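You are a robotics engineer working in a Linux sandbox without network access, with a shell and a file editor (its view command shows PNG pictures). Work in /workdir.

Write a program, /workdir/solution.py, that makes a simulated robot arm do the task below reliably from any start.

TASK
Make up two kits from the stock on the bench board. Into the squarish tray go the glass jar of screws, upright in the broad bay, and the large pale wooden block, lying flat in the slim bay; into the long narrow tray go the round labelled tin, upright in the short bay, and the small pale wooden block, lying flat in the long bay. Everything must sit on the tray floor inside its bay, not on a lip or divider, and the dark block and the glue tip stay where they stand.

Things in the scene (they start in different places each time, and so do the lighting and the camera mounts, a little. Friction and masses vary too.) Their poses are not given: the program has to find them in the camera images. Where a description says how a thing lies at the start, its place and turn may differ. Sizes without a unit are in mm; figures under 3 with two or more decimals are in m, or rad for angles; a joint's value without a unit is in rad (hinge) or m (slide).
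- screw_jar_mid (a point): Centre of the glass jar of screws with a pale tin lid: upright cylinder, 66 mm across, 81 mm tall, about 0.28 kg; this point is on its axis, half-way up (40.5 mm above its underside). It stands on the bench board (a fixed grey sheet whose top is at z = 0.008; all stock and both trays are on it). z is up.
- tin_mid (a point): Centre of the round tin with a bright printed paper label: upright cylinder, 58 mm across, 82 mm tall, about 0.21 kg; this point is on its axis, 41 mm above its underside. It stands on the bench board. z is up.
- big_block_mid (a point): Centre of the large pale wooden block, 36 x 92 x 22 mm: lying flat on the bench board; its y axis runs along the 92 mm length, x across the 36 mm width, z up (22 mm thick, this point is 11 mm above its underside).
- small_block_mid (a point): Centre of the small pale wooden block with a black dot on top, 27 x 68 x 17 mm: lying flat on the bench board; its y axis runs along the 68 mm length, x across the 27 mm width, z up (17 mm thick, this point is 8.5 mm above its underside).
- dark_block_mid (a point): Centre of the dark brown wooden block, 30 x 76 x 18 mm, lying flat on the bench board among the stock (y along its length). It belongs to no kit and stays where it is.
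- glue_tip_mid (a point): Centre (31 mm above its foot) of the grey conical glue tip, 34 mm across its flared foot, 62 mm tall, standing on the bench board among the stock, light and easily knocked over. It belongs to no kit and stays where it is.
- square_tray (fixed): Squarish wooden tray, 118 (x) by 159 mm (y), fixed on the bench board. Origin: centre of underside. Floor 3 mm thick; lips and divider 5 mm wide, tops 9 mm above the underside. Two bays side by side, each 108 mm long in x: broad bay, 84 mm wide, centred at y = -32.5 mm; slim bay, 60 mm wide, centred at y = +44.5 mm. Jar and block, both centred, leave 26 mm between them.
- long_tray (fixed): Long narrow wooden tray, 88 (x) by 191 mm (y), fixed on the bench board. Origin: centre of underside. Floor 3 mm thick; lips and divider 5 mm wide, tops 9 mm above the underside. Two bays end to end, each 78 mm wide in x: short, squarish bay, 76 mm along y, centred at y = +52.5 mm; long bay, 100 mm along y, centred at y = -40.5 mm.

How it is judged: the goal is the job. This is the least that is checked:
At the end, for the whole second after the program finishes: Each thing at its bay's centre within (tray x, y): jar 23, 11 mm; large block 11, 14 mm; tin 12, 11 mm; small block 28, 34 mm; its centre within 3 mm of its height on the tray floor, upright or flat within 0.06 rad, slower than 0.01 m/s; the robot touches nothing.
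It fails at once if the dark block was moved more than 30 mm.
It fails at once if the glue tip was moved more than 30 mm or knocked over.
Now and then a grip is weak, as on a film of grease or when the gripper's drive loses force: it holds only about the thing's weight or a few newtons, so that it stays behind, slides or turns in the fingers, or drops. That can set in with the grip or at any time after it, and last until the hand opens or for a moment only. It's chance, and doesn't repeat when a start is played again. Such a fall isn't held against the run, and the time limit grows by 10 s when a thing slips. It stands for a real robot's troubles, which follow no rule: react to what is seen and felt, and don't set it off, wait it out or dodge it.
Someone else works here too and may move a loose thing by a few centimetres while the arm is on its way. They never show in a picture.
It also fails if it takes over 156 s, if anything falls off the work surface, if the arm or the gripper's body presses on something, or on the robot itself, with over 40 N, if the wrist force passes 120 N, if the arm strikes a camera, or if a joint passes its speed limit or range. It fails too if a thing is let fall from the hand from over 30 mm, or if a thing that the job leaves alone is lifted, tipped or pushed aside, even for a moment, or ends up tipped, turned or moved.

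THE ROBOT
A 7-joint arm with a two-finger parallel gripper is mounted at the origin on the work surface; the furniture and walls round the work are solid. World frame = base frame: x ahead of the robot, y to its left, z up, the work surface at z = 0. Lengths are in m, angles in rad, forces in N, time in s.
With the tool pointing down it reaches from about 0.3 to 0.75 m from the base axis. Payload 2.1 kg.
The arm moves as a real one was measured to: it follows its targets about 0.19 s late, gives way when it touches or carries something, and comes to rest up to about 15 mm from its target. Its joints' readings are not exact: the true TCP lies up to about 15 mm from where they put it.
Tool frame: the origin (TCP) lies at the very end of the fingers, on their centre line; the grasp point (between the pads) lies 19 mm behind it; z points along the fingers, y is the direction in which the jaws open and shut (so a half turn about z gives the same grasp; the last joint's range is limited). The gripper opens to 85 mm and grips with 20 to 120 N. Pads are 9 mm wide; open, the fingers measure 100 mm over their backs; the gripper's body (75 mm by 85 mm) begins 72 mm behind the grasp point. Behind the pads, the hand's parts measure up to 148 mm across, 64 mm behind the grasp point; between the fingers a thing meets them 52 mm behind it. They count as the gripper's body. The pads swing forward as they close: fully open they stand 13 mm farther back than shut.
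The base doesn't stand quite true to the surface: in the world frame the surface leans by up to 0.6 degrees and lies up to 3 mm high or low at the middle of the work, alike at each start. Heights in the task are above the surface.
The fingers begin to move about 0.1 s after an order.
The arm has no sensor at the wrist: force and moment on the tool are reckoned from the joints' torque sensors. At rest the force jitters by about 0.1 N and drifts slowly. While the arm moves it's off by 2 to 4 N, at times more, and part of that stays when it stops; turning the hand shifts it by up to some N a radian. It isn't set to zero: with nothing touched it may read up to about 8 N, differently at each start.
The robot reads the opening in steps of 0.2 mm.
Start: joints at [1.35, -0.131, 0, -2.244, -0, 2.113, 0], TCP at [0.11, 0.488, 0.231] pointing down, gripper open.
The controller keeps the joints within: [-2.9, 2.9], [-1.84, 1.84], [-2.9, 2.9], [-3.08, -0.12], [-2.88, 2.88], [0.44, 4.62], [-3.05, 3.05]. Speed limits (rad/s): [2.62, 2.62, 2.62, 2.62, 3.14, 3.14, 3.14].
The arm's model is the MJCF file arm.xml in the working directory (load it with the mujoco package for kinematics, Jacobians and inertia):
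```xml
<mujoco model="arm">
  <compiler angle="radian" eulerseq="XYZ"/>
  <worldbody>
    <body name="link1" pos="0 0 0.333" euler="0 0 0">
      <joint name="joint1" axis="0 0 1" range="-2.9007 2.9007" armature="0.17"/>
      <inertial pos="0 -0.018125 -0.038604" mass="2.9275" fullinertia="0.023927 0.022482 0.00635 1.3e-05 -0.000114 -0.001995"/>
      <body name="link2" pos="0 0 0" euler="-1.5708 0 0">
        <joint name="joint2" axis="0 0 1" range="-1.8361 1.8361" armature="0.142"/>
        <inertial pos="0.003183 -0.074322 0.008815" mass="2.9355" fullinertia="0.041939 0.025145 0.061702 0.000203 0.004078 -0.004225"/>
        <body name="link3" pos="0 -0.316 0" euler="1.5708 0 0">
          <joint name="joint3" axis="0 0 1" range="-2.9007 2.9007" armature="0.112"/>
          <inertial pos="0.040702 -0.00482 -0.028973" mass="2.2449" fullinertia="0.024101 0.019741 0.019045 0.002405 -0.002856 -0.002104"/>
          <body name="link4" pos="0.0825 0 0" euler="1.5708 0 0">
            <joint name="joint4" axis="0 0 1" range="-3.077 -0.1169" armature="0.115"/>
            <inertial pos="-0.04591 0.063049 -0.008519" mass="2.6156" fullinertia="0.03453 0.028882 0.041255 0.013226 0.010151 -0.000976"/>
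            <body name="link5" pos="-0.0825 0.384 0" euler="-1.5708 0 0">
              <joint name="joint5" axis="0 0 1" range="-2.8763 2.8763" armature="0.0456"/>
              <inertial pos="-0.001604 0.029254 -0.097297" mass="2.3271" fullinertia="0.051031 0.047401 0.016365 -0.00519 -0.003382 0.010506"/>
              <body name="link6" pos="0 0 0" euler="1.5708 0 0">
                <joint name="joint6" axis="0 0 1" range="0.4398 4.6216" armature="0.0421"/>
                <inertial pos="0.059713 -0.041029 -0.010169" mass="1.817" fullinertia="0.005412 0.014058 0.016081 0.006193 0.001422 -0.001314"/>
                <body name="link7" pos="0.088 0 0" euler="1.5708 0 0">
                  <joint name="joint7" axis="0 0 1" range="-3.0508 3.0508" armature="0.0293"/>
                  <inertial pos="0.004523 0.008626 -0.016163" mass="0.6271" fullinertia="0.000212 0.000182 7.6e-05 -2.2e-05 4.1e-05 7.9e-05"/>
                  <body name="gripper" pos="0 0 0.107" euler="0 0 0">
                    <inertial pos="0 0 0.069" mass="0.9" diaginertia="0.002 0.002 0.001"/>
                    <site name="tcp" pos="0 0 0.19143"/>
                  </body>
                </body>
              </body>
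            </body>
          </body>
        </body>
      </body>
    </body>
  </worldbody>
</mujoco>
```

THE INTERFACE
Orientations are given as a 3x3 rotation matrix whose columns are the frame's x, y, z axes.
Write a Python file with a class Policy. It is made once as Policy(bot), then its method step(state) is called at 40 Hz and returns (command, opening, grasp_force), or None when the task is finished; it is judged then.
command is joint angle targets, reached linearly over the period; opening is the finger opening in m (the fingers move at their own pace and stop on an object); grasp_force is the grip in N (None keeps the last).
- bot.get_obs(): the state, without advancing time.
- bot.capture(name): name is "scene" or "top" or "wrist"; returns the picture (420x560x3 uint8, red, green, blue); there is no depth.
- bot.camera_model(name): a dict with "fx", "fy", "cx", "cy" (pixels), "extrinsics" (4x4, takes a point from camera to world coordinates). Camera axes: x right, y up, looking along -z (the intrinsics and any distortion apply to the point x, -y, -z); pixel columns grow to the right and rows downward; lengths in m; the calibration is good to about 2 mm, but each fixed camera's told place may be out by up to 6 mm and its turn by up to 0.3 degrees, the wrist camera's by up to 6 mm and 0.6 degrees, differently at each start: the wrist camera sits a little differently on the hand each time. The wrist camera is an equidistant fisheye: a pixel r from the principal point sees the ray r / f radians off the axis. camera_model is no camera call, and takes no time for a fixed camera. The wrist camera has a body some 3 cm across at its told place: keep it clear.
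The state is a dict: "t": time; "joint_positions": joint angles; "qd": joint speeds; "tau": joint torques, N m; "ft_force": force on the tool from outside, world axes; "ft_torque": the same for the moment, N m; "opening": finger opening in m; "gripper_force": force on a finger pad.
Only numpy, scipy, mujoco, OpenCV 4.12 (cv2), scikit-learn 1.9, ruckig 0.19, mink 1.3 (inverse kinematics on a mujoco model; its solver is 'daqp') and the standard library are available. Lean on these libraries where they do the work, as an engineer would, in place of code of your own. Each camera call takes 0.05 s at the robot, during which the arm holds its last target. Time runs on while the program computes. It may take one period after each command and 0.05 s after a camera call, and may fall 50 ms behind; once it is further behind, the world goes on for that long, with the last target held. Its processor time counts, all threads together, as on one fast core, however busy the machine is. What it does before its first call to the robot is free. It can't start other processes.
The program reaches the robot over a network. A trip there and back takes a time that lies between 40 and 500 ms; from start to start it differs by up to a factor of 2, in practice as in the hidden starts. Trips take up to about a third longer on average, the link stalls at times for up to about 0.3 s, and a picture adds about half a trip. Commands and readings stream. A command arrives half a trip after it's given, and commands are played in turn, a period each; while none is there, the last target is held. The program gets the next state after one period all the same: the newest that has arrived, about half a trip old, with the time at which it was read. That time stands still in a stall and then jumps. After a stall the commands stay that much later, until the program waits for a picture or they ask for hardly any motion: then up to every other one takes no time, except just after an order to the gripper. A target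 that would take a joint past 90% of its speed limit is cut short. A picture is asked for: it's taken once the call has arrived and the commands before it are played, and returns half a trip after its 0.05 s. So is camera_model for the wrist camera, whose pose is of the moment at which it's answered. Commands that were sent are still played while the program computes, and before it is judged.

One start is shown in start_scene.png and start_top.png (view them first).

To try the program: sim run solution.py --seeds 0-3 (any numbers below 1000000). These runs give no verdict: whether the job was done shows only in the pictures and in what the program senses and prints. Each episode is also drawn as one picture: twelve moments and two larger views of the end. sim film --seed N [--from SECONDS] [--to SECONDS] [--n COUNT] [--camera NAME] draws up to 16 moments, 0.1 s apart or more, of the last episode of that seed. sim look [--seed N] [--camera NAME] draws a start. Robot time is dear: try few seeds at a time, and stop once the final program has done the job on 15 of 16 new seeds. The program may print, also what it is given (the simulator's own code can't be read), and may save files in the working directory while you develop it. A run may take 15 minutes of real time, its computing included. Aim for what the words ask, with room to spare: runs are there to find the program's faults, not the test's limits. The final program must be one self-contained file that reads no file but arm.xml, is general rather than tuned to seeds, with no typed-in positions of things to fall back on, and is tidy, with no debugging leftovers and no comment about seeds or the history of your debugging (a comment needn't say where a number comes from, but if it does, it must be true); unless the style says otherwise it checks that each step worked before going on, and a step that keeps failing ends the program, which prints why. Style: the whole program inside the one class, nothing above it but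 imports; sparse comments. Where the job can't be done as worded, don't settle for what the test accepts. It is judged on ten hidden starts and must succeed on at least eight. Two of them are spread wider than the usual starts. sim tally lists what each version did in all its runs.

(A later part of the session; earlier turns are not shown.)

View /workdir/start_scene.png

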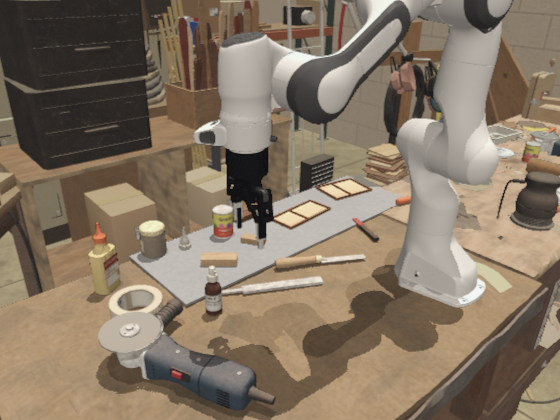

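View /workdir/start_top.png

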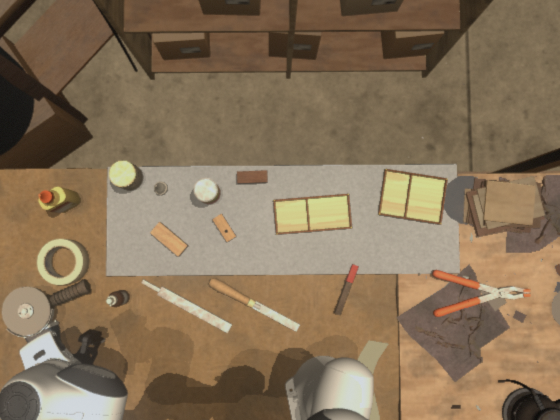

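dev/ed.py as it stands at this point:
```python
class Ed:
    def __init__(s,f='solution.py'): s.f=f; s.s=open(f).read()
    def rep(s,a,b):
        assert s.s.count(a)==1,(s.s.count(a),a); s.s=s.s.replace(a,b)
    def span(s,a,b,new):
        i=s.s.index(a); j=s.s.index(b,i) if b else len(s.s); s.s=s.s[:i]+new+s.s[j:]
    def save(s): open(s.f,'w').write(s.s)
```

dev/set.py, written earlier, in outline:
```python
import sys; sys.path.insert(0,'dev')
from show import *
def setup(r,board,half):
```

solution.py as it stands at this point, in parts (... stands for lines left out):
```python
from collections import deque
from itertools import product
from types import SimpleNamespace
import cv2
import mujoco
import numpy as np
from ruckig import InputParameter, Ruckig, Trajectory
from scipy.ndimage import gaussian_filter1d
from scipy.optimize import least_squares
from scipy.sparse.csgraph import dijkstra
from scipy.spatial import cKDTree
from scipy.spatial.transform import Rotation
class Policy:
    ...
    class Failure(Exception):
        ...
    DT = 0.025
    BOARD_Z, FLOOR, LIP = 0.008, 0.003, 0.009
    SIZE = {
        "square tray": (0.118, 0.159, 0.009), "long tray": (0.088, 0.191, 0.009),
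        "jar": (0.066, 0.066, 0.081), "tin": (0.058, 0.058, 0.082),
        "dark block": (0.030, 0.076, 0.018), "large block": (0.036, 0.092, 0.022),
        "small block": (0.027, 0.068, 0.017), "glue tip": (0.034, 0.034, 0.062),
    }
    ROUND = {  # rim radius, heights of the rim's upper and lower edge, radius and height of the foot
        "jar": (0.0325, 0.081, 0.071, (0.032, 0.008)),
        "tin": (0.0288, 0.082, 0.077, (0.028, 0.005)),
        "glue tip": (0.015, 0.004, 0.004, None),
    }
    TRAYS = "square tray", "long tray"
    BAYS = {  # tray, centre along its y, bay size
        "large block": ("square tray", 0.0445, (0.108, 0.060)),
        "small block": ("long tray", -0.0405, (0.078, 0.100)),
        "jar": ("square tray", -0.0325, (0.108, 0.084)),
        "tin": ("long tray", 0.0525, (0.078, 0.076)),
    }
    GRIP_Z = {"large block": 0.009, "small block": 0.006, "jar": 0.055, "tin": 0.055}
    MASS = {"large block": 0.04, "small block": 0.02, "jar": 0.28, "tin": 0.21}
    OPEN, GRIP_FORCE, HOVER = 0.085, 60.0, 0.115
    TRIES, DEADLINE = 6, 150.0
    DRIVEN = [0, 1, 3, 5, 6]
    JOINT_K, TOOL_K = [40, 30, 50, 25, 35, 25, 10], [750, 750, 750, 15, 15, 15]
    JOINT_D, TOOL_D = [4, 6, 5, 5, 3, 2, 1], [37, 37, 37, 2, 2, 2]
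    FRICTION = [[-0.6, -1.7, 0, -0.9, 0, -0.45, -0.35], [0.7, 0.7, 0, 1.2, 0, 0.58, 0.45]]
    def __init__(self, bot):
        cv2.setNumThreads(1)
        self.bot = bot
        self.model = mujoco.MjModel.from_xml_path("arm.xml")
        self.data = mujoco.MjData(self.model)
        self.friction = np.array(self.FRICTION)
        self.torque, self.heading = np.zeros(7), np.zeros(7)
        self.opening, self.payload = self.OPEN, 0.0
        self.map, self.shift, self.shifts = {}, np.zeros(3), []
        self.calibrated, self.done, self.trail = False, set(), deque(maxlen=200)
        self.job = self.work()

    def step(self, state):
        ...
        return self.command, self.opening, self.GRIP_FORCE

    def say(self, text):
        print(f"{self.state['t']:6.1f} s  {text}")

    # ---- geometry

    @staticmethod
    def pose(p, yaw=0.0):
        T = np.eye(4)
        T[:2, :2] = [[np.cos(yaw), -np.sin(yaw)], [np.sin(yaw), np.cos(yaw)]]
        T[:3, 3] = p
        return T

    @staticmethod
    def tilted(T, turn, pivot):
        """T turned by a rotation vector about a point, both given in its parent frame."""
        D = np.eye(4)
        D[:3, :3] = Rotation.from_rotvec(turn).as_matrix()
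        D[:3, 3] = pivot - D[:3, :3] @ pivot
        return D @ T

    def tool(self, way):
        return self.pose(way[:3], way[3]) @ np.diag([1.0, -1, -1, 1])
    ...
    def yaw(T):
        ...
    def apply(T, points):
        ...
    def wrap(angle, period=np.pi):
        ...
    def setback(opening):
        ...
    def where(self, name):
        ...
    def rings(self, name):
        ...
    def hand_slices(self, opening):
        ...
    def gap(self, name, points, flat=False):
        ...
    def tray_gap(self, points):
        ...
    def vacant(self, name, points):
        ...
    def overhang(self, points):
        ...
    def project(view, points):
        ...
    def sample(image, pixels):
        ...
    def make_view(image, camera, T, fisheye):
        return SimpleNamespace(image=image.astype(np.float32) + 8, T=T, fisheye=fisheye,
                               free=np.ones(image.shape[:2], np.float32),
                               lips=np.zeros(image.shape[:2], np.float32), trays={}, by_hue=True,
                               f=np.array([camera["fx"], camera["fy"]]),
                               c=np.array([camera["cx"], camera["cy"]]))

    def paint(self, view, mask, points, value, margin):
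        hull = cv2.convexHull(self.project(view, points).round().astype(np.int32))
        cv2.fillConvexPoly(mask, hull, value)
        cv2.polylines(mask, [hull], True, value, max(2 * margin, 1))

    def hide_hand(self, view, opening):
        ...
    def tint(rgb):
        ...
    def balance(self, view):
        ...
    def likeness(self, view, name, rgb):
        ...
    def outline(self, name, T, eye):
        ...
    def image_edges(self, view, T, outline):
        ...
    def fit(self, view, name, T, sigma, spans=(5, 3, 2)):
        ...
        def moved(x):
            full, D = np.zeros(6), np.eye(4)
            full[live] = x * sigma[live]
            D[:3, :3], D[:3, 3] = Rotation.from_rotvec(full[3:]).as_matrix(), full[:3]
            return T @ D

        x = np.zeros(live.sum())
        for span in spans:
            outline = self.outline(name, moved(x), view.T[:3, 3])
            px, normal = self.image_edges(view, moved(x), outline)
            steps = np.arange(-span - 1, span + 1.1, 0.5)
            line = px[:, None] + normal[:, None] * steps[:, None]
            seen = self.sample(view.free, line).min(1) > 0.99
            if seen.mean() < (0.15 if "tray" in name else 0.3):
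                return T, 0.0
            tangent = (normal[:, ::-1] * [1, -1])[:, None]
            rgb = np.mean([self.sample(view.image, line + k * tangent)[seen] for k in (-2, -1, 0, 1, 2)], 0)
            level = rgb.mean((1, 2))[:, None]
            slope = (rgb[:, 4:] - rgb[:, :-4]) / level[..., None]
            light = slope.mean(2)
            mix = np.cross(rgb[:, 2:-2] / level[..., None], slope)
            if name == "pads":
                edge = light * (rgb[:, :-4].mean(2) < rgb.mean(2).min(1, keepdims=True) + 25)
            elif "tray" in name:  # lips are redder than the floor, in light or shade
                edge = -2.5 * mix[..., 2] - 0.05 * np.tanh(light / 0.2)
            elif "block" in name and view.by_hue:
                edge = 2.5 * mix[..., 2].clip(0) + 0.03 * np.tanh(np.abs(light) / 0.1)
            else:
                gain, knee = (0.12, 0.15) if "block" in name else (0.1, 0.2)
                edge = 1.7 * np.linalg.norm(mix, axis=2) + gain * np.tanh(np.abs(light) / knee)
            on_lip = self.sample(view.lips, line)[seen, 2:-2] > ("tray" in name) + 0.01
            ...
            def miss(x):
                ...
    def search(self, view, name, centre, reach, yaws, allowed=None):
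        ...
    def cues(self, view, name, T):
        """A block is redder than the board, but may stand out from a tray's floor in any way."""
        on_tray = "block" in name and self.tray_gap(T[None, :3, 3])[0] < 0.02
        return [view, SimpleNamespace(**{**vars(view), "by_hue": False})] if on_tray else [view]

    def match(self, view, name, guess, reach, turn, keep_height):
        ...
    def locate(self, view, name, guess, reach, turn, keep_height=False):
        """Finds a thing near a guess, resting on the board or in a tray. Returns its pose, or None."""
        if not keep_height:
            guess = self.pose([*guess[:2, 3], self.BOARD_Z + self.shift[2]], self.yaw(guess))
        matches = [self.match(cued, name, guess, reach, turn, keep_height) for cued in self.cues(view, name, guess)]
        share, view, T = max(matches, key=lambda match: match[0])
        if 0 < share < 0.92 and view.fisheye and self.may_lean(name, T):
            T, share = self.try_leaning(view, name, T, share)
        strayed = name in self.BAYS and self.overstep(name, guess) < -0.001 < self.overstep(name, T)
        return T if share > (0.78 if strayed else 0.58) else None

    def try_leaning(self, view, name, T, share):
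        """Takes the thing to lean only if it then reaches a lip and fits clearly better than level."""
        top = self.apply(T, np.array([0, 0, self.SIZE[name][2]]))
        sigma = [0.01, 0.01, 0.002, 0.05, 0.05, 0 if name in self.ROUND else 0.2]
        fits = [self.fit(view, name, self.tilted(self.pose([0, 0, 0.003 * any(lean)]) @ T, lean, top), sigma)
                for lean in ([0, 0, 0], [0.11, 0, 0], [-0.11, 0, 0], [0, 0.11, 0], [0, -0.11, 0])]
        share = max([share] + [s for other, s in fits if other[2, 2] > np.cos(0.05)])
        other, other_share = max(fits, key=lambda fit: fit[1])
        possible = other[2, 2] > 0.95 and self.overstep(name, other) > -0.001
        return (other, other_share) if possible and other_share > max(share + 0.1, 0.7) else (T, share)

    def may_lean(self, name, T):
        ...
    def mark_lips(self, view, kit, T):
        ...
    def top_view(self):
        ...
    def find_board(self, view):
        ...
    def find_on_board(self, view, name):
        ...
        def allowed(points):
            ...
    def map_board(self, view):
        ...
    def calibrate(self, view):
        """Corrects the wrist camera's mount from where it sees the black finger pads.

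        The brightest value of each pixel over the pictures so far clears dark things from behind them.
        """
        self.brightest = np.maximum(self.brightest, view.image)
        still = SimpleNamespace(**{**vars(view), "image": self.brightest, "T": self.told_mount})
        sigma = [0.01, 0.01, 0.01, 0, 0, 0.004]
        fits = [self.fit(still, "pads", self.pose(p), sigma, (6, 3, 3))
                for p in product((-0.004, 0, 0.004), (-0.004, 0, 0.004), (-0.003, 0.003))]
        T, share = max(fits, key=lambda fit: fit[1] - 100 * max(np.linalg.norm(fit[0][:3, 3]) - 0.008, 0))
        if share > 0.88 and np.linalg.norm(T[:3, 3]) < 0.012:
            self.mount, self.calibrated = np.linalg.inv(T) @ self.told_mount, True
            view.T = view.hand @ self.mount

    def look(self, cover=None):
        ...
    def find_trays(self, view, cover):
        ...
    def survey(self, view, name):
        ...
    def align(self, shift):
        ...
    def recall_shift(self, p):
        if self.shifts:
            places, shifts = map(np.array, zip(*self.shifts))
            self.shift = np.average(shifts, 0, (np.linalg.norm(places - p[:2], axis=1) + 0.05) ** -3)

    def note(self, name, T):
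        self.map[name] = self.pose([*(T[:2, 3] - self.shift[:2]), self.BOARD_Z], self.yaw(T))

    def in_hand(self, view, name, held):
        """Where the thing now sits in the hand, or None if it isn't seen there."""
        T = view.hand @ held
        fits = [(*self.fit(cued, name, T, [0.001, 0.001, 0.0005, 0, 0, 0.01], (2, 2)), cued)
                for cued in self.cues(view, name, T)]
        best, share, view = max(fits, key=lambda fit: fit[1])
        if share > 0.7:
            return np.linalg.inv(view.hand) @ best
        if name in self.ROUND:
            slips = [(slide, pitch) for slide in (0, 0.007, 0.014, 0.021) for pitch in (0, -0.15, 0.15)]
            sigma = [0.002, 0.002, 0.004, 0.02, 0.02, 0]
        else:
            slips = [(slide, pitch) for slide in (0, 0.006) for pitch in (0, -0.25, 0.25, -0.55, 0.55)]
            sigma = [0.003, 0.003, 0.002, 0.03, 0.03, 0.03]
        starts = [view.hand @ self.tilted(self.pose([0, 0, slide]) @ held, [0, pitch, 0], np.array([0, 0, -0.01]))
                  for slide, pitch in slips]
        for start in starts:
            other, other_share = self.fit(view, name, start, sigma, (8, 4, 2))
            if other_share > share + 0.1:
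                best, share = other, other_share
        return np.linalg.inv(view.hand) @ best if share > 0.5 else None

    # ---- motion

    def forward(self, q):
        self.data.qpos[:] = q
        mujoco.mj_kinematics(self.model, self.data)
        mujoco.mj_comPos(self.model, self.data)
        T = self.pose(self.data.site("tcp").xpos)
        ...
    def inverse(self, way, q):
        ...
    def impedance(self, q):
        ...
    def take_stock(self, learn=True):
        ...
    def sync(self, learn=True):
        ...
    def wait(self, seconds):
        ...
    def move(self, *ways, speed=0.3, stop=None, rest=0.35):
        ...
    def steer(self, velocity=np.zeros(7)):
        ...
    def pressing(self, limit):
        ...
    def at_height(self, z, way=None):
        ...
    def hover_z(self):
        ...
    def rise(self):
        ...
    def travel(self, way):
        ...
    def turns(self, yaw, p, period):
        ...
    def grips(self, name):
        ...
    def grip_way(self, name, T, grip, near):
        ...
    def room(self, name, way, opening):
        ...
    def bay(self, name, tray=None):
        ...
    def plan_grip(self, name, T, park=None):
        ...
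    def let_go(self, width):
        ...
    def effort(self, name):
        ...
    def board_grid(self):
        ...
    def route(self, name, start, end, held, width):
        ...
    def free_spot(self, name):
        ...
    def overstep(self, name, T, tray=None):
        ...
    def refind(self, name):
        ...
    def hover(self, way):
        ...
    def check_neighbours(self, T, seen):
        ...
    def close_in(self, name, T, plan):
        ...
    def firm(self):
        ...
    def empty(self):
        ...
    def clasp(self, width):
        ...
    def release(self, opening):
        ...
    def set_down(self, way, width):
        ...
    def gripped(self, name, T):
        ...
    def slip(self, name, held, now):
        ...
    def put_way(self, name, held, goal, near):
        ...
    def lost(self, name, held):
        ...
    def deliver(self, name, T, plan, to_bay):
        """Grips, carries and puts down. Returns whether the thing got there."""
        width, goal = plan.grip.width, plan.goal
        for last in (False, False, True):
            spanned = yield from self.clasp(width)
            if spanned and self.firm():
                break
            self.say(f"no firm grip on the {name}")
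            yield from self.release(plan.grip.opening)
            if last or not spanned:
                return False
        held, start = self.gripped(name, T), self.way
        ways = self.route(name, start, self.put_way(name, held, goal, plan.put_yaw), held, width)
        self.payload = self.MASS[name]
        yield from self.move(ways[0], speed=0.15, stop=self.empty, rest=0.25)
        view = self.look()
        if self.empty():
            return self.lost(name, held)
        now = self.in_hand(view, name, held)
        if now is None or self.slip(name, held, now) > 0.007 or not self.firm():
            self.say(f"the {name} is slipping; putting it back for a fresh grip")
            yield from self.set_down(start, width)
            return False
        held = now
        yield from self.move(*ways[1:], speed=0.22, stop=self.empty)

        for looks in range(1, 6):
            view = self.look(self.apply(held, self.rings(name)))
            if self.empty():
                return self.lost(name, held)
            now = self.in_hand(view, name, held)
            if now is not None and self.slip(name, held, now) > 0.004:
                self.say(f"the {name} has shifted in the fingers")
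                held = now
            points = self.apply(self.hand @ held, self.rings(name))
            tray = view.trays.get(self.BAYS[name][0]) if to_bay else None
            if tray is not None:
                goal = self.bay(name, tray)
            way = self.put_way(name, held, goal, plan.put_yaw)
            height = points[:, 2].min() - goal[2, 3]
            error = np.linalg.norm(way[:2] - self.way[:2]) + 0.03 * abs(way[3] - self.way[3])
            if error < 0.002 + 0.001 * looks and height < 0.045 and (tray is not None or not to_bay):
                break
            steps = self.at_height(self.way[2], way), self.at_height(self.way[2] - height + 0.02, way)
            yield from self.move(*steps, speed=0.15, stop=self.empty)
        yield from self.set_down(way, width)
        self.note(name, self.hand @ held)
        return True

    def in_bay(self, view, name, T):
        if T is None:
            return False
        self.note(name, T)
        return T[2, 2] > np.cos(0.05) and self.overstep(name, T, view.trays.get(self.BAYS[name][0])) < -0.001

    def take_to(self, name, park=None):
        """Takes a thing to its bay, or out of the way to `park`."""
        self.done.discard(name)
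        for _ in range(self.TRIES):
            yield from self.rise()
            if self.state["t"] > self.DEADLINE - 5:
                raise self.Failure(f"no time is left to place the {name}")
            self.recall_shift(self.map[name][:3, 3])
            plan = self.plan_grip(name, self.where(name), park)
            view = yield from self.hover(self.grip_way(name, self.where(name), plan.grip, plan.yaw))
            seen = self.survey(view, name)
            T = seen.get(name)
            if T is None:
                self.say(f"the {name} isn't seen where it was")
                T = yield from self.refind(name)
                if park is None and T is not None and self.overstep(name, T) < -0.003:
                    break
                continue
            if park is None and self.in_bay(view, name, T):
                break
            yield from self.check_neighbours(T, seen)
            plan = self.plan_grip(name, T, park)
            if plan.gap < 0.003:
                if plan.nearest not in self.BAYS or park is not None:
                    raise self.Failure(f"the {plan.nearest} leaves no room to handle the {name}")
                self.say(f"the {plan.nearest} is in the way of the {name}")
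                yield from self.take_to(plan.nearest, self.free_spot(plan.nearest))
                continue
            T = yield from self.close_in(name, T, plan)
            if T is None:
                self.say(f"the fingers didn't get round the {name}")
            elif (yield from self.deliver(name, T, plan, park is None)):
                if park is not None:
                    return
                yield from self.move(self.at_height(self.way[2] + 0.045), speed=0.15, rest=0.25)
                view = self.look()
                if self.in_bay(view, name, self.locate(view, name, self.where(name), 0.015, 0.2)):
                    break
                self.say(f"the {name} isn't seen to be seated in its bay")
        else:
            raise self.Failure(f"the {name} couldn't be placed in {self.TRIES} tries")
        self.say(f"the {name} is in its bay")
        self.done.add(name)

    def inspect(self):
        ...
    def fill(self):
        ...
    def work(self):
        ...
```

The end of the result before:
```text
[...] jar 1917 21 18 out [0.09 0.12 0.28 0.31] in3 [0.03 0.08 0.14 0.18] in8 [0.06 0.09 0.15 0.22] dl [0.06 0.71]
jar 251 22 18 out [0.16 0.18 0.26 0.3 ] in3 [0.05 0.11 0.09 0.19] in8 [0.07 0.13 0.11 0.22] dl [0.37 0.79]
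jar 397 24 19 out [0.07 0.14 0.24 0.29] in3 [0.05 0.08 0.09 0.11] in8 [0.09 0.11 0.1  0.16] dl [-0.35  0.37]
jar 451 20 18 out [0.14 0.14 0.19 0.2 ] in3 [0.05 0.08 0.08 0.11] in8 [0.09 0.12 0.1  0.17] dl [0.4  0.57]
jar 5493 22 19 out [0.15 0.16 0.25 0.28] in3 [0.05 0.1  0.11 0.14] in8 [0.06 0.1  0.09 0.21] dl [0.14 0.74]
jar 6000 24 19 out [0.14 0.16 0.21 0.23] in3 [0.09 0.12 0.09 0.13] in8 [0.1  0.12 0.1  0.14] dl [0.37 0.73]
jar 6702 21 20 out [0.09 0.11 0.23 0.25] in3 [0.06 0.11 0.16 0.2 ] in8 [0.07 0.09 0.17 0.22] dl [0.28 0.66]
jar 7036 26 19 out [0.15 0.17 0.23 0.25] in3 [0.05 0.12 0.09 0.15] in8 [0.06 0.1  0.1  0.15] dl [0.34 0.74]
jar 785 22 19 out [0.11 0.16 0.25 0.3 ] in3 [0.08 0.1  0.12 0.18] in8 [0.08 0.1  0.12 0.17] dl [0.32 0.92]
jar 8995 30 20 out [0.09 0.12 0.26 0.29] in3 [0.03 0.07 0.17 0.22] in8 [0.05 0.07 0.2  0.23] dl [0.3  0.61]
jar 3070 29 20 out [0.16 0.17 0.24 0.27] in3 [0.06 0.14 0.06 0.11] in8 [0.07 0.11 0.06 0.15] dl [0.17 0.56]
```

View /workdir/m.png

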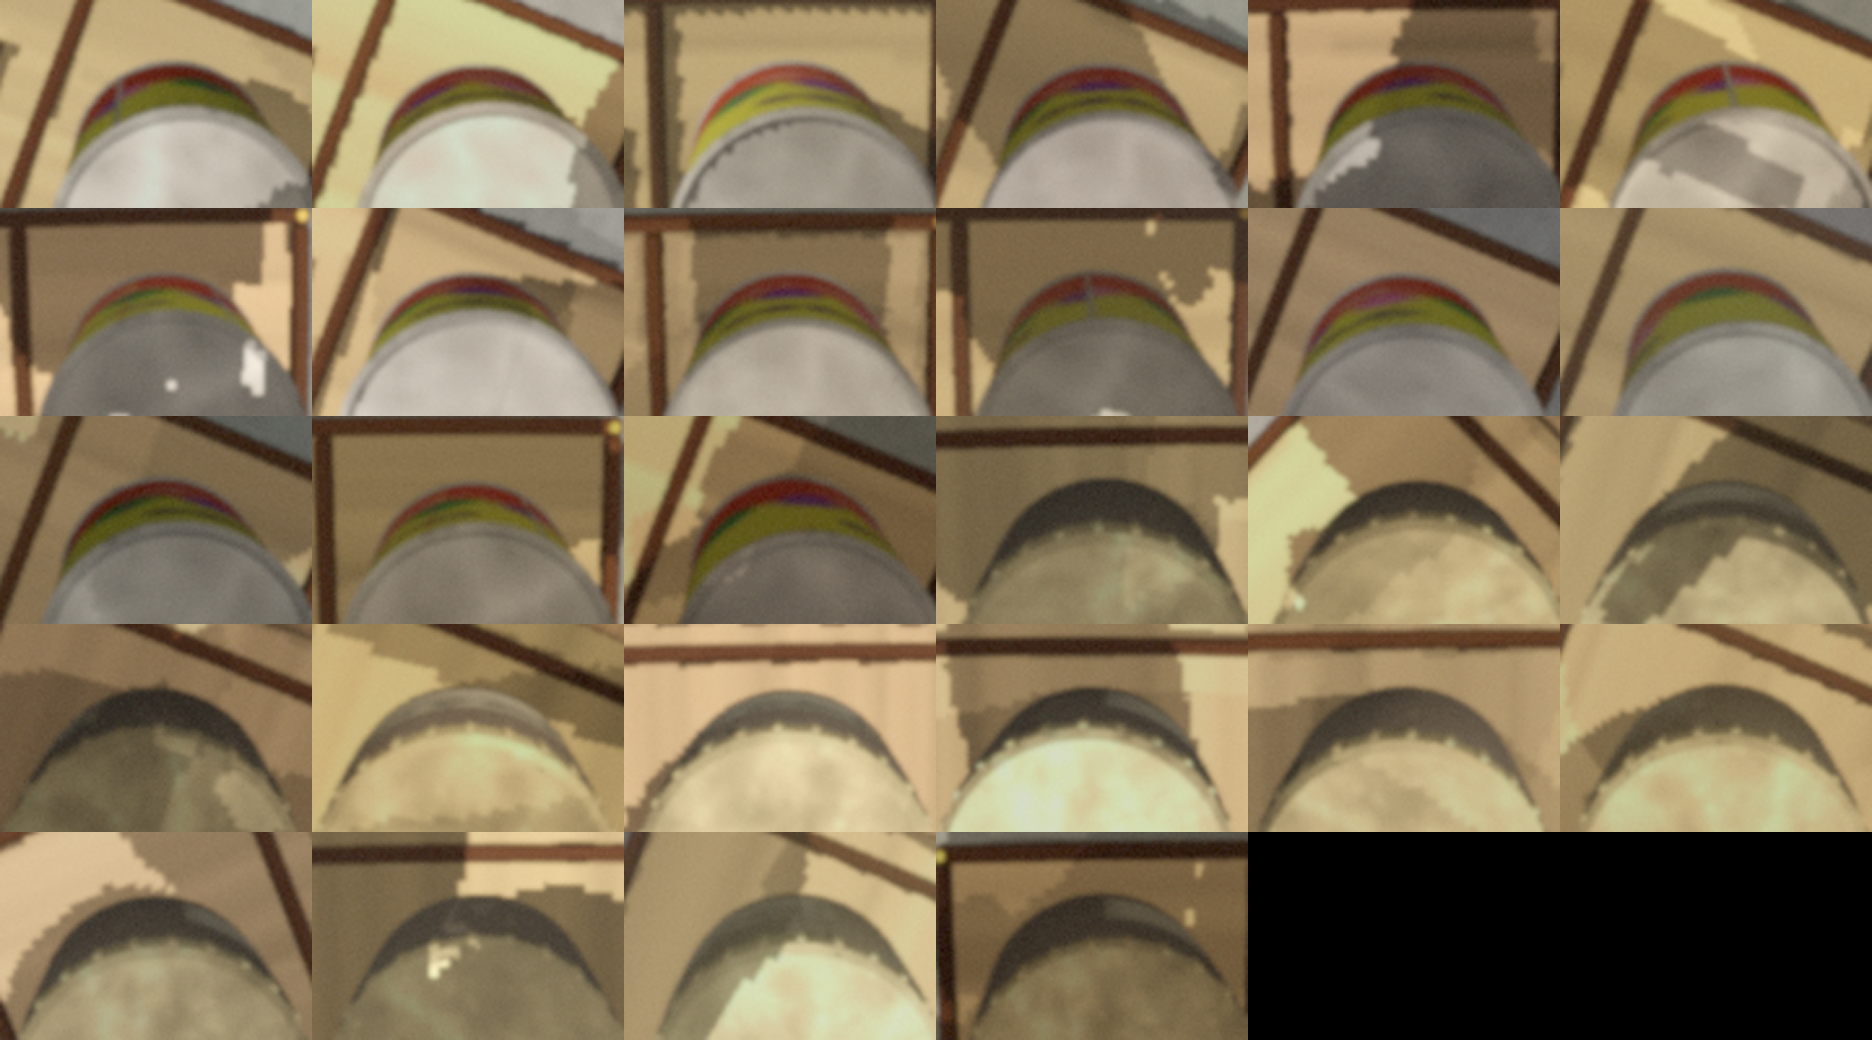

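```bash
cd /workdir && cp solution.py dev/sol_v10.py && python - <<'E'
import sys; sys.path.insert(0,'dev')
from ed import Ed
e=Ed()
e.rep('''            on_lip = self.sample(view.lips, line)''','''            if name == "tin":  # an edge with more label beyond it is not the foot
                beyond = self.tint(self.sample(view.image, line + 2.5 * normal[:, None])[seen, 2:-2]) - view.neutral
                edge[(np.abs(beyond - [0.12, 0.2]) > [0.23, 0.3]).any(2) & (outline[0][seen, 2:] < 0.02)] = 0
            on_lip = self.sample(view.lips, line)''')
e.rep('other_share > max(share + 0.1, 0.7)','other_share > max(share + 0.08, 0.7)')
e.rep('if 0 < share < 0.92 and view.fisheye','if 0 < share < 0.93 and view.fisheye')
e.span('        if share > 0.7:\n            return np.linalg.inv(view.hand) @ best','        return np.linalg.inv(view.hand) @ best if share > 0.5','''        if share < (0.9 if name in self.ROUND else 0.7):
            z = 0.004 if name in self.ROUND else 0.002
            sigma = [0.003, 0.003, z, 0.03, 0.03, 0 if name in self.ROUND else 0.03]
            fits = [self.fit(view, name, start, sigma, (8, 4, 2)) for start in self.slipped(view, name, held)]
            other, other_share = max(fits, key=lambda fit: fit[1])
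            if other_share > share + 0.1:
                best, share = other, other_share
''')
e.rep('''    def in_hand(self''','''    def slipped(self, view, name, held):
        """Poses a thing may have slid or pitched to between the pads."""
        if name in self.ROUND:
            for slide in (0, 0.008, 0.016):
                T = self.search(view, name, (view.hand @ held)[:3, 3] - [0, 0, slide], 0.016, [0])[1]
                lid = T[:3, 3] + [0, 0, self.SIZE[name][2]]
                yield from (self.tilted(T, pitch * view.hand[:3, 1], lid) for pitch in (0, -0.12, 0.12, -0.25, 0.25))
        else:
            for slide, pitch in product((0, 0.006), (0, -0.25, 0.25, -0.55, 0.55)):
                yield view.hand @ self.tilted(self.pose([0, 0, slide]) @ held, [0, pitch, 0], np.array([0, 0, -0.01]))

    def in_hand(self''')
e.rep('''        self.calibrated, self.done, self.trail = False, set(), deque(maxlen=200)
''','''        self.calibrated, self.trail = False, deque(maxlen=200)
        self.done, self.leaning = set(), set()
''')
e.rep('''        return T[2, 2] > np.cos(0.05) and self.overstep(name, T, view.trays.get(self.BAYS[name][0])) < -0.001
''','''        level = T[2, 2] > np.cos(0.05)
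        if not level and name in self.ROUND:  # a lean is easily missed, so one sighting stands
            self.leaning.add(name)
        inside = self.overstep(name, T, view.trays.get(self.BAYS[name][0])) < -0.001
        return level and inside and name not in self.leaning
''')
e.rep('''        held, start = self.gripped(name, T), self.way
''','''        self.leaning.discard(name)
        held, start = self.gripped(name, T), self.way
''')
e.rep('if park is None and T is not None and self.overstep(name, T) < -0.003:','if park is None and T is not None and name not in self.leaning and self.overstep(name, T) < -0.003:')
e.save()
E
cat > dev/inhand.py <<'E'
import sys; sys.path.insert(0,'dev')
from set import *
from multiprocessing import Pool
import time
np.set_printoptions(suppress=True,precision=1,linewidth=200)
def go(tag):
  rec,log,board,half=load(tag); L=[]; rng=np.random.default_rng(2); E=[]; same=[]; tm=0
  for i,r in enumerate(rec):
    if not r['fisheye'] or r['state']['gripper_force']<20 or r['state']['opening']<.05: continue
    name='jar' if r['state']['opening']>.059 else 'tin'; f=[x for x in r['fits'] if x[0]==name]
    if not f or f[0][2]<.7: continue
    P,v=setup(r,board,half); held=np.linalg.inv(v.hand)@f[0][1]
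    P.hide_hand(v,r['state']['opening']); P.balance(v); P.find_trays(v,P.apply(held,P.rings(name)))
    now=P.in_hand(v,name,held); same.append(np.inf if now is None else P.slip(name,held,now)*1e3)
    for k in range(3):
      wrong=P.tilted(P.pose([rng.uniform(-.008,.008),0,-rng.uniform(0,.015)])@held,[0,rng.uniform(-.15,.15),0],np.array([0,0,-.01]))
      t=time.process_time(); now=P.in_hand(v,name,wrong); tm=max(tm,time.process_time()-t)
      err=np.inf if now is None else np.linalg.norm((now-held)[:2,3])*1e3; E.append(err)
      if err>3: L.append(f'{i}{name[0]}:{err:.0f}')
  return f'{tag} unslipped max {max(same+[0]):.1f} n={len(E)} median {np.median(E):.1f} cpu {tm:.2f} '+' '.join(L)
with Pool(4) as p: print(*p.map(go,TAGS+['3070']),sep='\n')
E
python dev/inhand.py; python dev/bench.py 1312 1504 1917 2260 251 397 451 5493 6000 6702 7036 785 8005 8959 8995 9253 9891 3070; awk 'length>120' solution.py
```

```text
1312 unslipped max 0.3 n=15 median 0.9 cpu 0.79 19j:18 19j:19 20j:18
1504 unslipped max 0.3 n=15 median 0.8 cpu 0.69 24j:20 24j:12 24j:12
1917 unslipped max 0.2 n=15 median 1.3 cpu 0.73 18j:19 18j:18 20j:3
2260 unslipped max 8.9 n=12 median 2.0 cpu 0.72 20j:3 21j:3
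251 unslipped max 0.2 n=15 median 0.9 cpu 0.81 20j:12 21j:4
397 unslipped max 0.4 n=15 median 2.0 cpu 0.66 22j:19 22j:3 23j:3 23j:3
451 unslipped max 6.4 n=18 median 2.2 cpu 0.82 17j:4 17j:4 17j:4 18j:3 18j:4 18j:18 19j:4 19j:5 19j:4
5493 unslipped max 0.5 n=18 median 1.4 cpu 0.59 20j:4 21j:4
6000 unslipped max 6.0 n=15 median 1.6 cpu 0.62 22j:18 23j:4 23j:3
6702 unslipped max 30.1 n=15 median 2.4 cpu 0.64 18j:3 19j:4 19j:3 20j:3 20j:3 25t:18
7036 unslipped max 0.1 n=12 median 0.5 cpu 0.53 23j:18 23j:18 24j:21 24j:16
785 unslipped max 0.3 n=12 median 1.0 cpu 0.64 21j:18
8005 unslipped max 42.9 n=15 median 3.3 cpu 0.70 19j:18 19j:18 19j:3 20j:4 20j:3 27t:7 27t:6 27t:6
8959 unslipped max 0.3 n=12 median 1.4 cpu 0.63 27j:10 27j:18 27j:19 28j:17 28j:4
8995 unslipped max 5.4 n=18 median 1.6 cpu 0.68 27j:3 28j:3
9253 unslipped max 0.5 n=18 median 1.4 cpu 0.68 21j:4 21j:3 26t:19 26t:20 28t:19
9891 unslipped max 0.2 n=12 median 1.0 cpu 0.68 19j:20 19j:12
3070 unslipped max 0.2 n=24 median 1.0 cpu 0.55 21j:11 23j:8
1312 trays min 91 dz 0.0 8L:100/-7 15S:100/-15 21J:97/-8 28T:99/-8 29S:100/-15 29T:100/-7 30L:100/-7 30J:96/-8
1504 trays min 0 dz 0.0 11L:98/-5 19S:100/-14 26J:99/-8 33T:100/-7 34S:100/-13 34T:100/-7 35L:98/-5 35J:100/-8
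1917 trays min 69 dz 2.2 7L:95/-4 14S:100/-15 21J:98/-9 29T:100/-5 30S:100/-15 30T:100/-4 31L:100/-5 31J:100/-8
2260 trays min 87 dz 0.3 9L:100/-6 15S:100/-16 22J:95/-9 29T:96/-7 30S:100/-16 30T:100/-7 31L:100/-6 31J:96/-8
251 trays min 81 dz 0.0 7L:98/-8 15S:100/-15 22J:97/-8 29T:100/-8 30S:97/-15 30T:100/-6 31L:85/-8 31J:98/-8
397 trays min 79 dz 0.0 10L:100/-8 17S:100/-15 24J:94/-8 30T:100/-9 31S:100/-15 31T:100/-8 32L:100/-8 32J:99/-8
451 trays min 80 dz 0.0 6L:94/-4 13S:100/-15 20J:100/-7 27T:100/-7 
   !!28 small block [45, 55]
 28T:100/-7 
   !!29 large block [70, 58, 67, 62, 75, 72, 77]
 29J:100/-7 30S:88/-15
5493 trays min 78 dz 0.0 9L:85/-5 15S:86/-15 22J:99/-8 29T:100/-8 30S:70/-15 30T:98/-8 31L:77/-7 31J:92/-8
6000 trays min 84 dz 0.0 9L:93/-6 17S:100/-16 24J:100/-9 30T:100/-9 31S:100/-15 31T:100/-9 32L:94/-6 32J:100/-9
6702 trays min 84 dz 0.0 7L:93/-4 14S:100/-15 21J:99/-7 27T:97/-7 28S:86/-15 28T:100/-6 29L:94/-5 29J:97/-7
7036 trays min 83 dz -0.6 6L:100/-6 13S:100/-15 19T:100/-8 26J:99/-8 27L:100/-5 27J:99/-8 28S:100/-15 28T:100/-8
785 trays min 78 dz -0.4 8L:100/-7 16S:100/-15 22J:100/-8 28T:95/-8 29S:100/-15 29T:100/-8 30L:96/-7 30J:99/-7
8005 trays min 84 dz 0.6 8L:100/-5 14S:100/-15 21J:98/-9 28T:100/-5 29S:100/-15 29T:100/-5 30L:100/-5 30J:99/-9
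8959 trays min 84 dz 1.0 7L:100/-7 22S:95/-16 29J:98/-8 36T:100/-9 37S:100/-16 37T:100/-9 38L:100/-7 38J:98/-9
8995 trays min 80 dz 0.0 8L:98/-6 15S:100/-16 22T:100/-7 30J:96/-9 31L:94/-6 31J:99/-9 32S:97/-16 32T:100/-6
9253 trays min 0 dz -0.1 7L:98/-7 14S:97/-15 22J:97/-8 29T:100/-8 30S:91/-15 30T:100/-8 31L:92/-8 31J:99/-9
9891 trays min 81 dz 0.3 7L:100/-6 14S:100/-15 21J:96/-8 28T:100/-7 29S:100/-15 29T:100/-7 30L:100/-6 30J:100/-8
3070 trays min 0 dz 0.0 11T:97/4TILT 12T:100/5TILT 13T:100/4TILT 14T:100/4TILT 17T:100/-8 29J:95/-8
```

```bash
cd /workdir && cat > dev/ih2.py <<'E'
import sys; sys.path.insert(0,'dev')
from set import *
out=[]
for a in sys.argv[1:]:
    tag,i=a.split(':'); rec,log,board,half=load(tag); r=rec[int(i)]
    name='jar' if r['state']['opening']>.059 else 'tin'; f=[x for x in r['fits'] if x[0]==name]
    P,v=setup(r,board,half); held=np.linalg.inv(v.hand)@f[0][1]
    P.hide_hand(v,r['state']['opening']); P.balance(v); P.find_trays(v,P.apply(held,P.rings(name)))
    sh=[]; f0=P.fit
    def w(*a): x=f0(*a); sh.append(round(x[1]*100)); return x
    P.fit=w; now=P.in_hand(v,name,held); print(a,name,sh,(now[:3,3]-held[:3,3]).round(4),now[0,2].round(2))
    k=3.5; big=cv2.resize(r['image'][...,::-1],None,fx=k,fy=k,interpolation=cv2.INTER_CUBIC)
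    for T,c in ((v.hand@held,(0,255,0)),(v.hand@now,(0,0,255))):
      for u in P.project(v,P.apply(T,P.outline(name,T,v.T[:3,3])[0])): cv2.circle(big,tuple(((u+.5)*k-.5).round().astype(int).tolist()),2,c,-1)
    cs,_=cv2.findContours(cv2.resize(((v.free<.5)|(v.lips>.5)).astype('u1'),None,fx=k,fy=k),cv2.RETR_LIST,cv2.CHAIN_APPROX_NONE); cv2.drawContours(big,cs,-1,(255,255,0))
    out.append(big[620:1320,680:1360])
cv2.imwrite('m.png',np.vstack([np.hstack(out[i:i+3]) for i in range(0,len(out),3)]))
E
python dev/ih2.py 6702:25 8005:27 451:17 2260:20 7036:23 8959:27
```

View /workdir/m.png

```text
6702:25 tin [100] [-0.     -0.     -0.0001] 0.01
8005:27 tin [85, 100, 91, 100, 65, 97, 92, 66, 94, 65, 88, 92, 68, 97, 57, 74] [-0.0058 -0.0001 -0.0017] -0.09
451:17 jar [79, 93, 85, 90, 43, 78, 100, 100, 87, 50, 70, 93, 98, 97, 49, 70] [-0.0038 -0.001  -0.0008] 0.02
2260:20 jar [87, 100, 80, 81, 60, 100, 89, 98, 74, 66, 74, 100, 57, 74, 57, 88] [-0.0012 -0.0016 -0.0007] 0.02
7036:23 jar [100] [ 0.     -0.      0.0001] 0.02
8959:27 jar [100] [-0.0001  0.0002 -0.0001] -0.01
```

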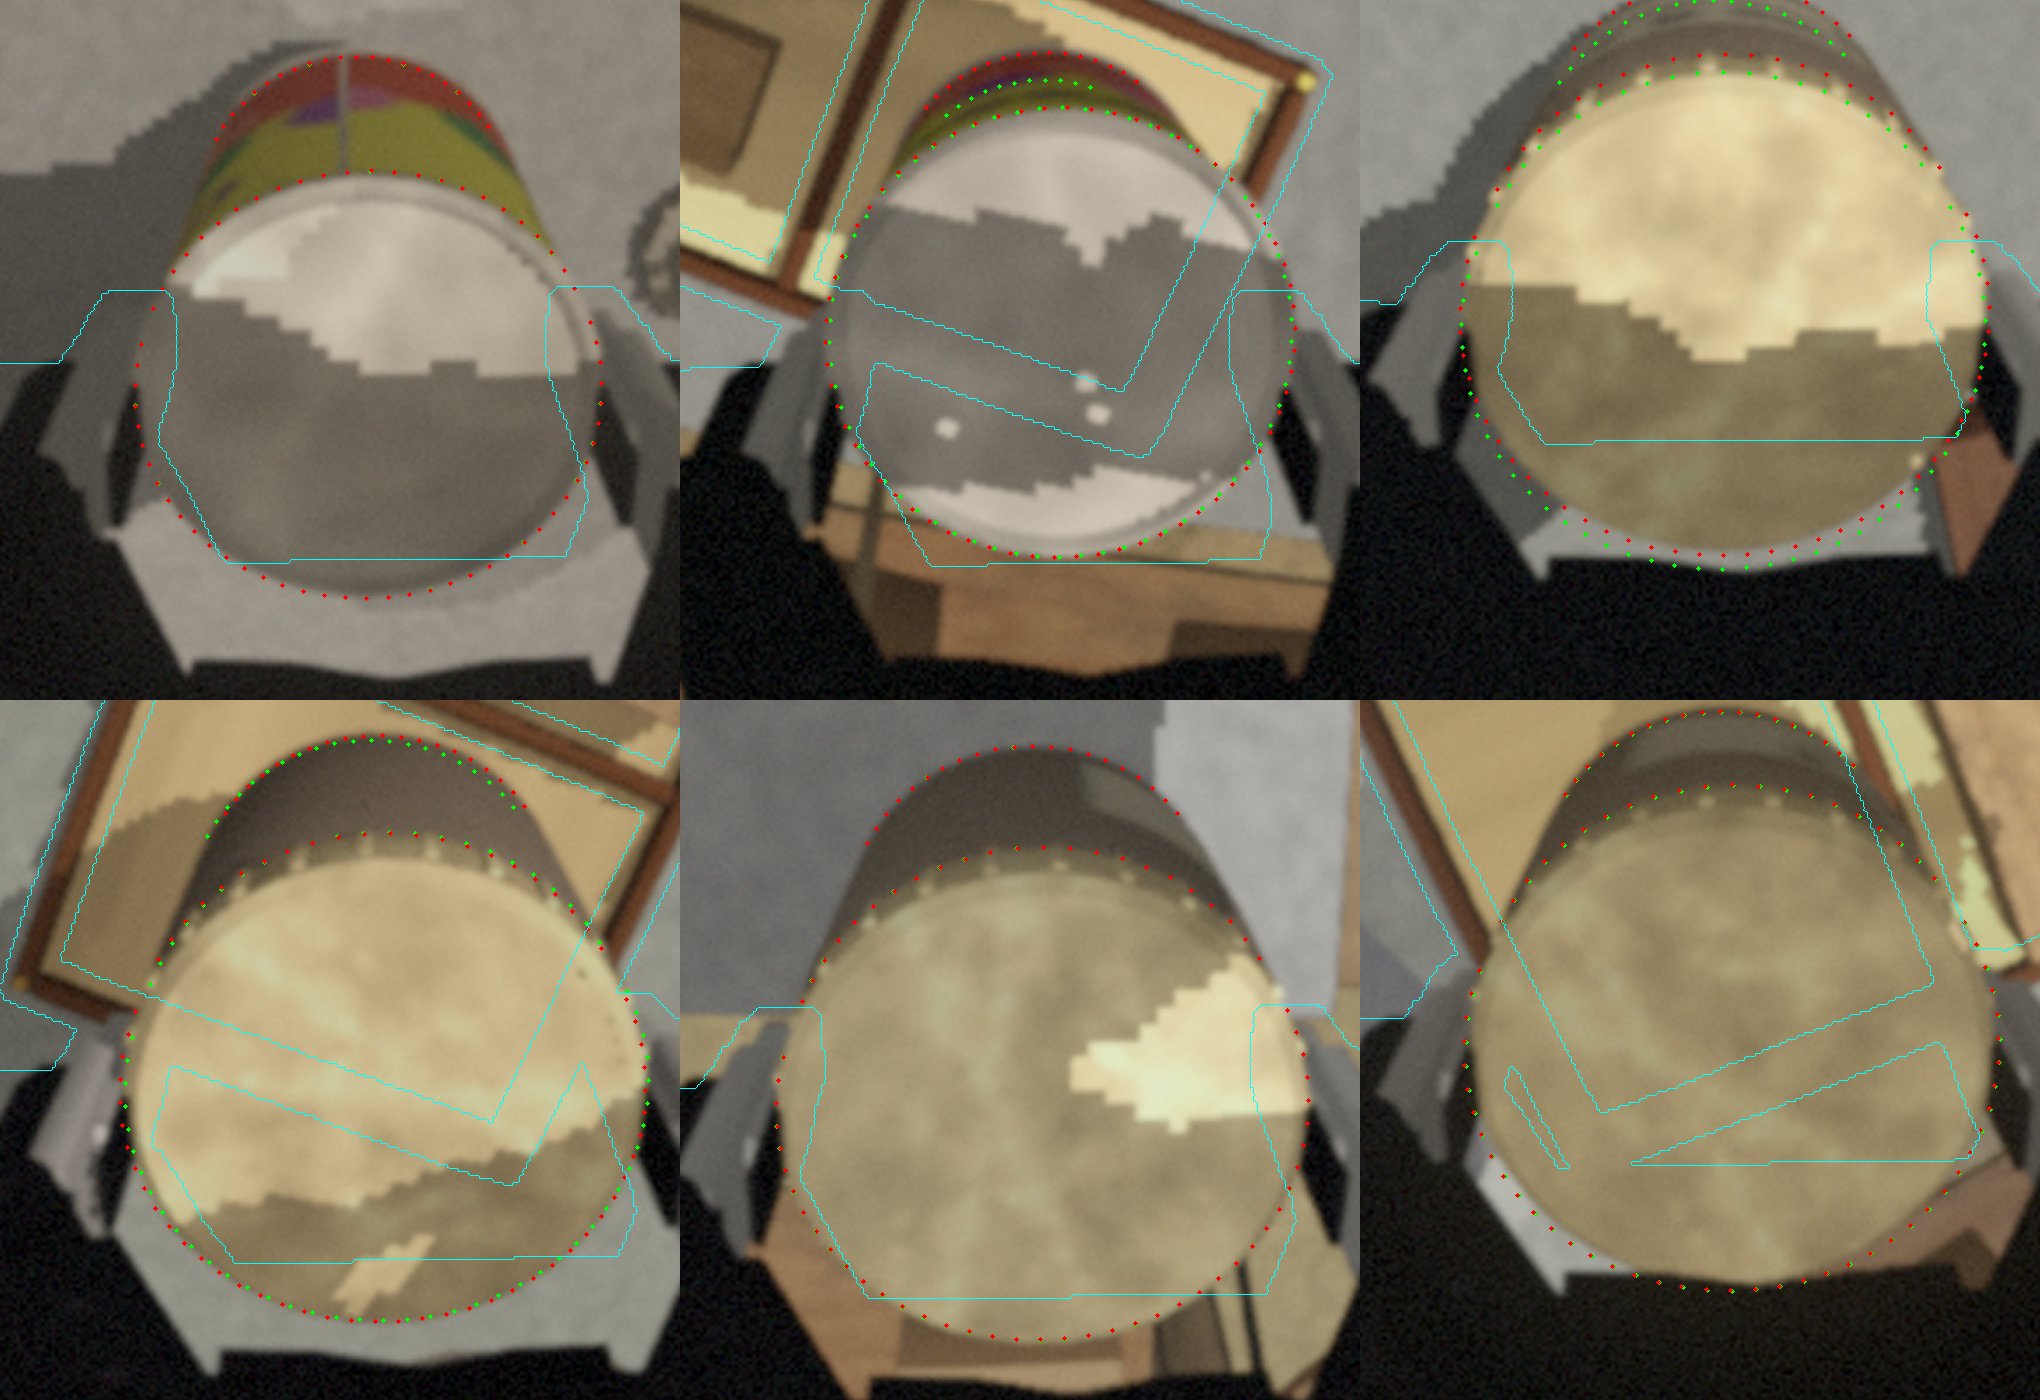

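```bash
cd /workdir && python - <<'E'
import sys; sys.path.insert(0,'dev')
from ed import Ed
e=Ed()
e.span('    def in_hand(self','    # ---- motion','''    def in_hand(self, view, name, held):
        """Where the thing now sits in the hand, or None if it isn't seen there."""
        T, round_ = view.hand @ held, name in self.ROUND
        if round_:  # its lid is in front of the fingers and the lips
            view = self.altered(view, free=np.ones_like(view.free), lips=view.lips.copy())
            self.paint(view, view.lips, self.apply(T, self.rings(name)[32:]), 0, 6)
        fits = [(*self.fit(cued, name, T, [0.001, 0.001, 0.0005, 0, 0, 0.01], (2, 2)), cued)
                for cued in self.cues(view, name, T)]
        best, share, view = max(fits, key=lambda fit: fit[1])

        def support(fit):  # a pose that hides some edges has fewer to explain
            return fit[1] * len(self.outline(name, fit[0], view.T[:3, 3])[0])

        if share < (0.85 if round_ else 0.7):
            sigma = [0.003, 0.003, 0.004 if round_ else 0.002, 0.03, 0.03, 0 if round_ else 0.03]
            other = max((self.fit(view, name, start, sigma, (8, 4, 2)) for start in self.slipped(view, name, held)),
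                        key=support)
            if support(other) > 1.15 * support((best, share)):
                best, share = other
        return np.linalg.inv(view.hand) @ best if share > 0.5 else None

''')
e.rep('''    def paint(self''','''    @staticmethod
    def altered(view, **changes):
        return SimpleNamespace(**{**vars(view), **changes})

    def paint(self''')
e.rep('SimpleNamespace(**{**vars(view), "by_hue": False})','self.altered(view, by_hue=False)')
e.rep('SimpleNamespace(**{**vars(view), "image": self.brightest, "T": self.told_mount})','self.altered(view, image=self.brightest, T=self.told_mount)')
e.save()
s=open('dev/inhand.py').read()
s=s.replace("now=P.in_hand(v,name,held); same.append(np.inf if now is None else P.slip(name,held,now)*1e3)","""sh=[]; f0=P.fit
    def w(*a): x=f0(*a); sh.append(round(x[1]*100)); return x
    P.fit=w; now=P.in_hand(v,name,held); same.append(f'{i}{name[0]}:{sh[0]}/'+('None' if now is None else f'{P.slip(name,held,now)*1e3:.0f}')); held=held if now is None else now""").replace("unslipped max {max(same+[0]):.1f}","{' '.join(same)} |")
open('dev/inhand.py','w').write(s)
E
python dev/inhand.py
```

```text
1312 19j:95/1 20j:99/1 25t:99/0 26t:100/0 27t:100/0 | n=15 median 1.2 cpu 0.86 27t:3 27t:3
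1504 23j:99/0 24j:100/0 30t:99/1 31t:99/1 32t:100/1 | n=15 median 0.9 cpu 0.84 
1917 18j:96/0 19j:95/0 20j:96/0 27t:100/0 28t:100/0 | n=15 median 1.2 cpu 0.83 
2260 19j:88/0 20j:88/0 21j:89/0 26t:92/1 | n=12 median 1.9 cpu 0.84 21j:4
251 19j:100/1 20j:100/0 21j:99/0 27t:100/2 28t:99/2 | n=15 median 0.6 cpu 0.84 
397 21j:98/0 22j:100/0 23j:99/0 28t:100/0 29t:99/0 | n=15 median 1.1 cpu 0.83 23j:4
451 17j:66/4 18j:65/6 19j:64/6 24t:100/0 25t:100/1 26t:98/1 | n=18 median 0.7 cpu 0.85 18j:4
5493 19j:99/2 20j:94/2 21j:98/2 26t:95/0 27t:88/1 28t:90/1 | n=18 median 0.9 cpu 0.84 21j:3
6000 21j:88/0 22j:100/0 23j:98/0 28t:100/0 29t:100/0 | n=15 median 1.4 cpu 0.81 23j:3
6702 18j:88/0 19j:98/0 20j:98/0 25t:100/0 26t:98/0 | n=15 median 1.4 cpu 0.84 20j:4
7036 18t:98/0 23j:100/1 24j:100/1 25j:100/1 | n=12 median 0.4 cpu 0.81 
785 20j:100/0 21j:100/0 26t:96/1 27t:96/1 | n=12 median 1.1 cpu 0.83 
8005 18j:91/0 19j:92/0 20j:96/0 25t:100/1 27t:89/1 | n=15 median 1.6 cpu 0.81 20j:3 27t:6 27t:7 27t:6
8959 27j:100/1 28j:98/1 34t:99/1 35t:100/1 | n=12 median 0.9 cpu 0.82 28j:4
8995 19t:95/0 20t:89/1 21t:89/0 27j:99/1 28j:100/0 29j:98/1 | n=18 median 1.7 cpu 0.81 
9253 19j:99/1 20j:99/1 21j:100/1 26t:96/1 27t:99/1 28t:99/1 | n=18 median 0.8 cpu 0.87 21j:4
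9891 19j:92/1 20j:98/1 26t:99/1 27t:99/1 | n=12 median 0.3 cpu 0.87 
3070 4t:97/0 5t:100/0 6t:98/0 15t:100/0 16t:100/0 21j:100/0 22j:100/0 23j:100/0 | n=24 median 0.7 cpu 0.94
```

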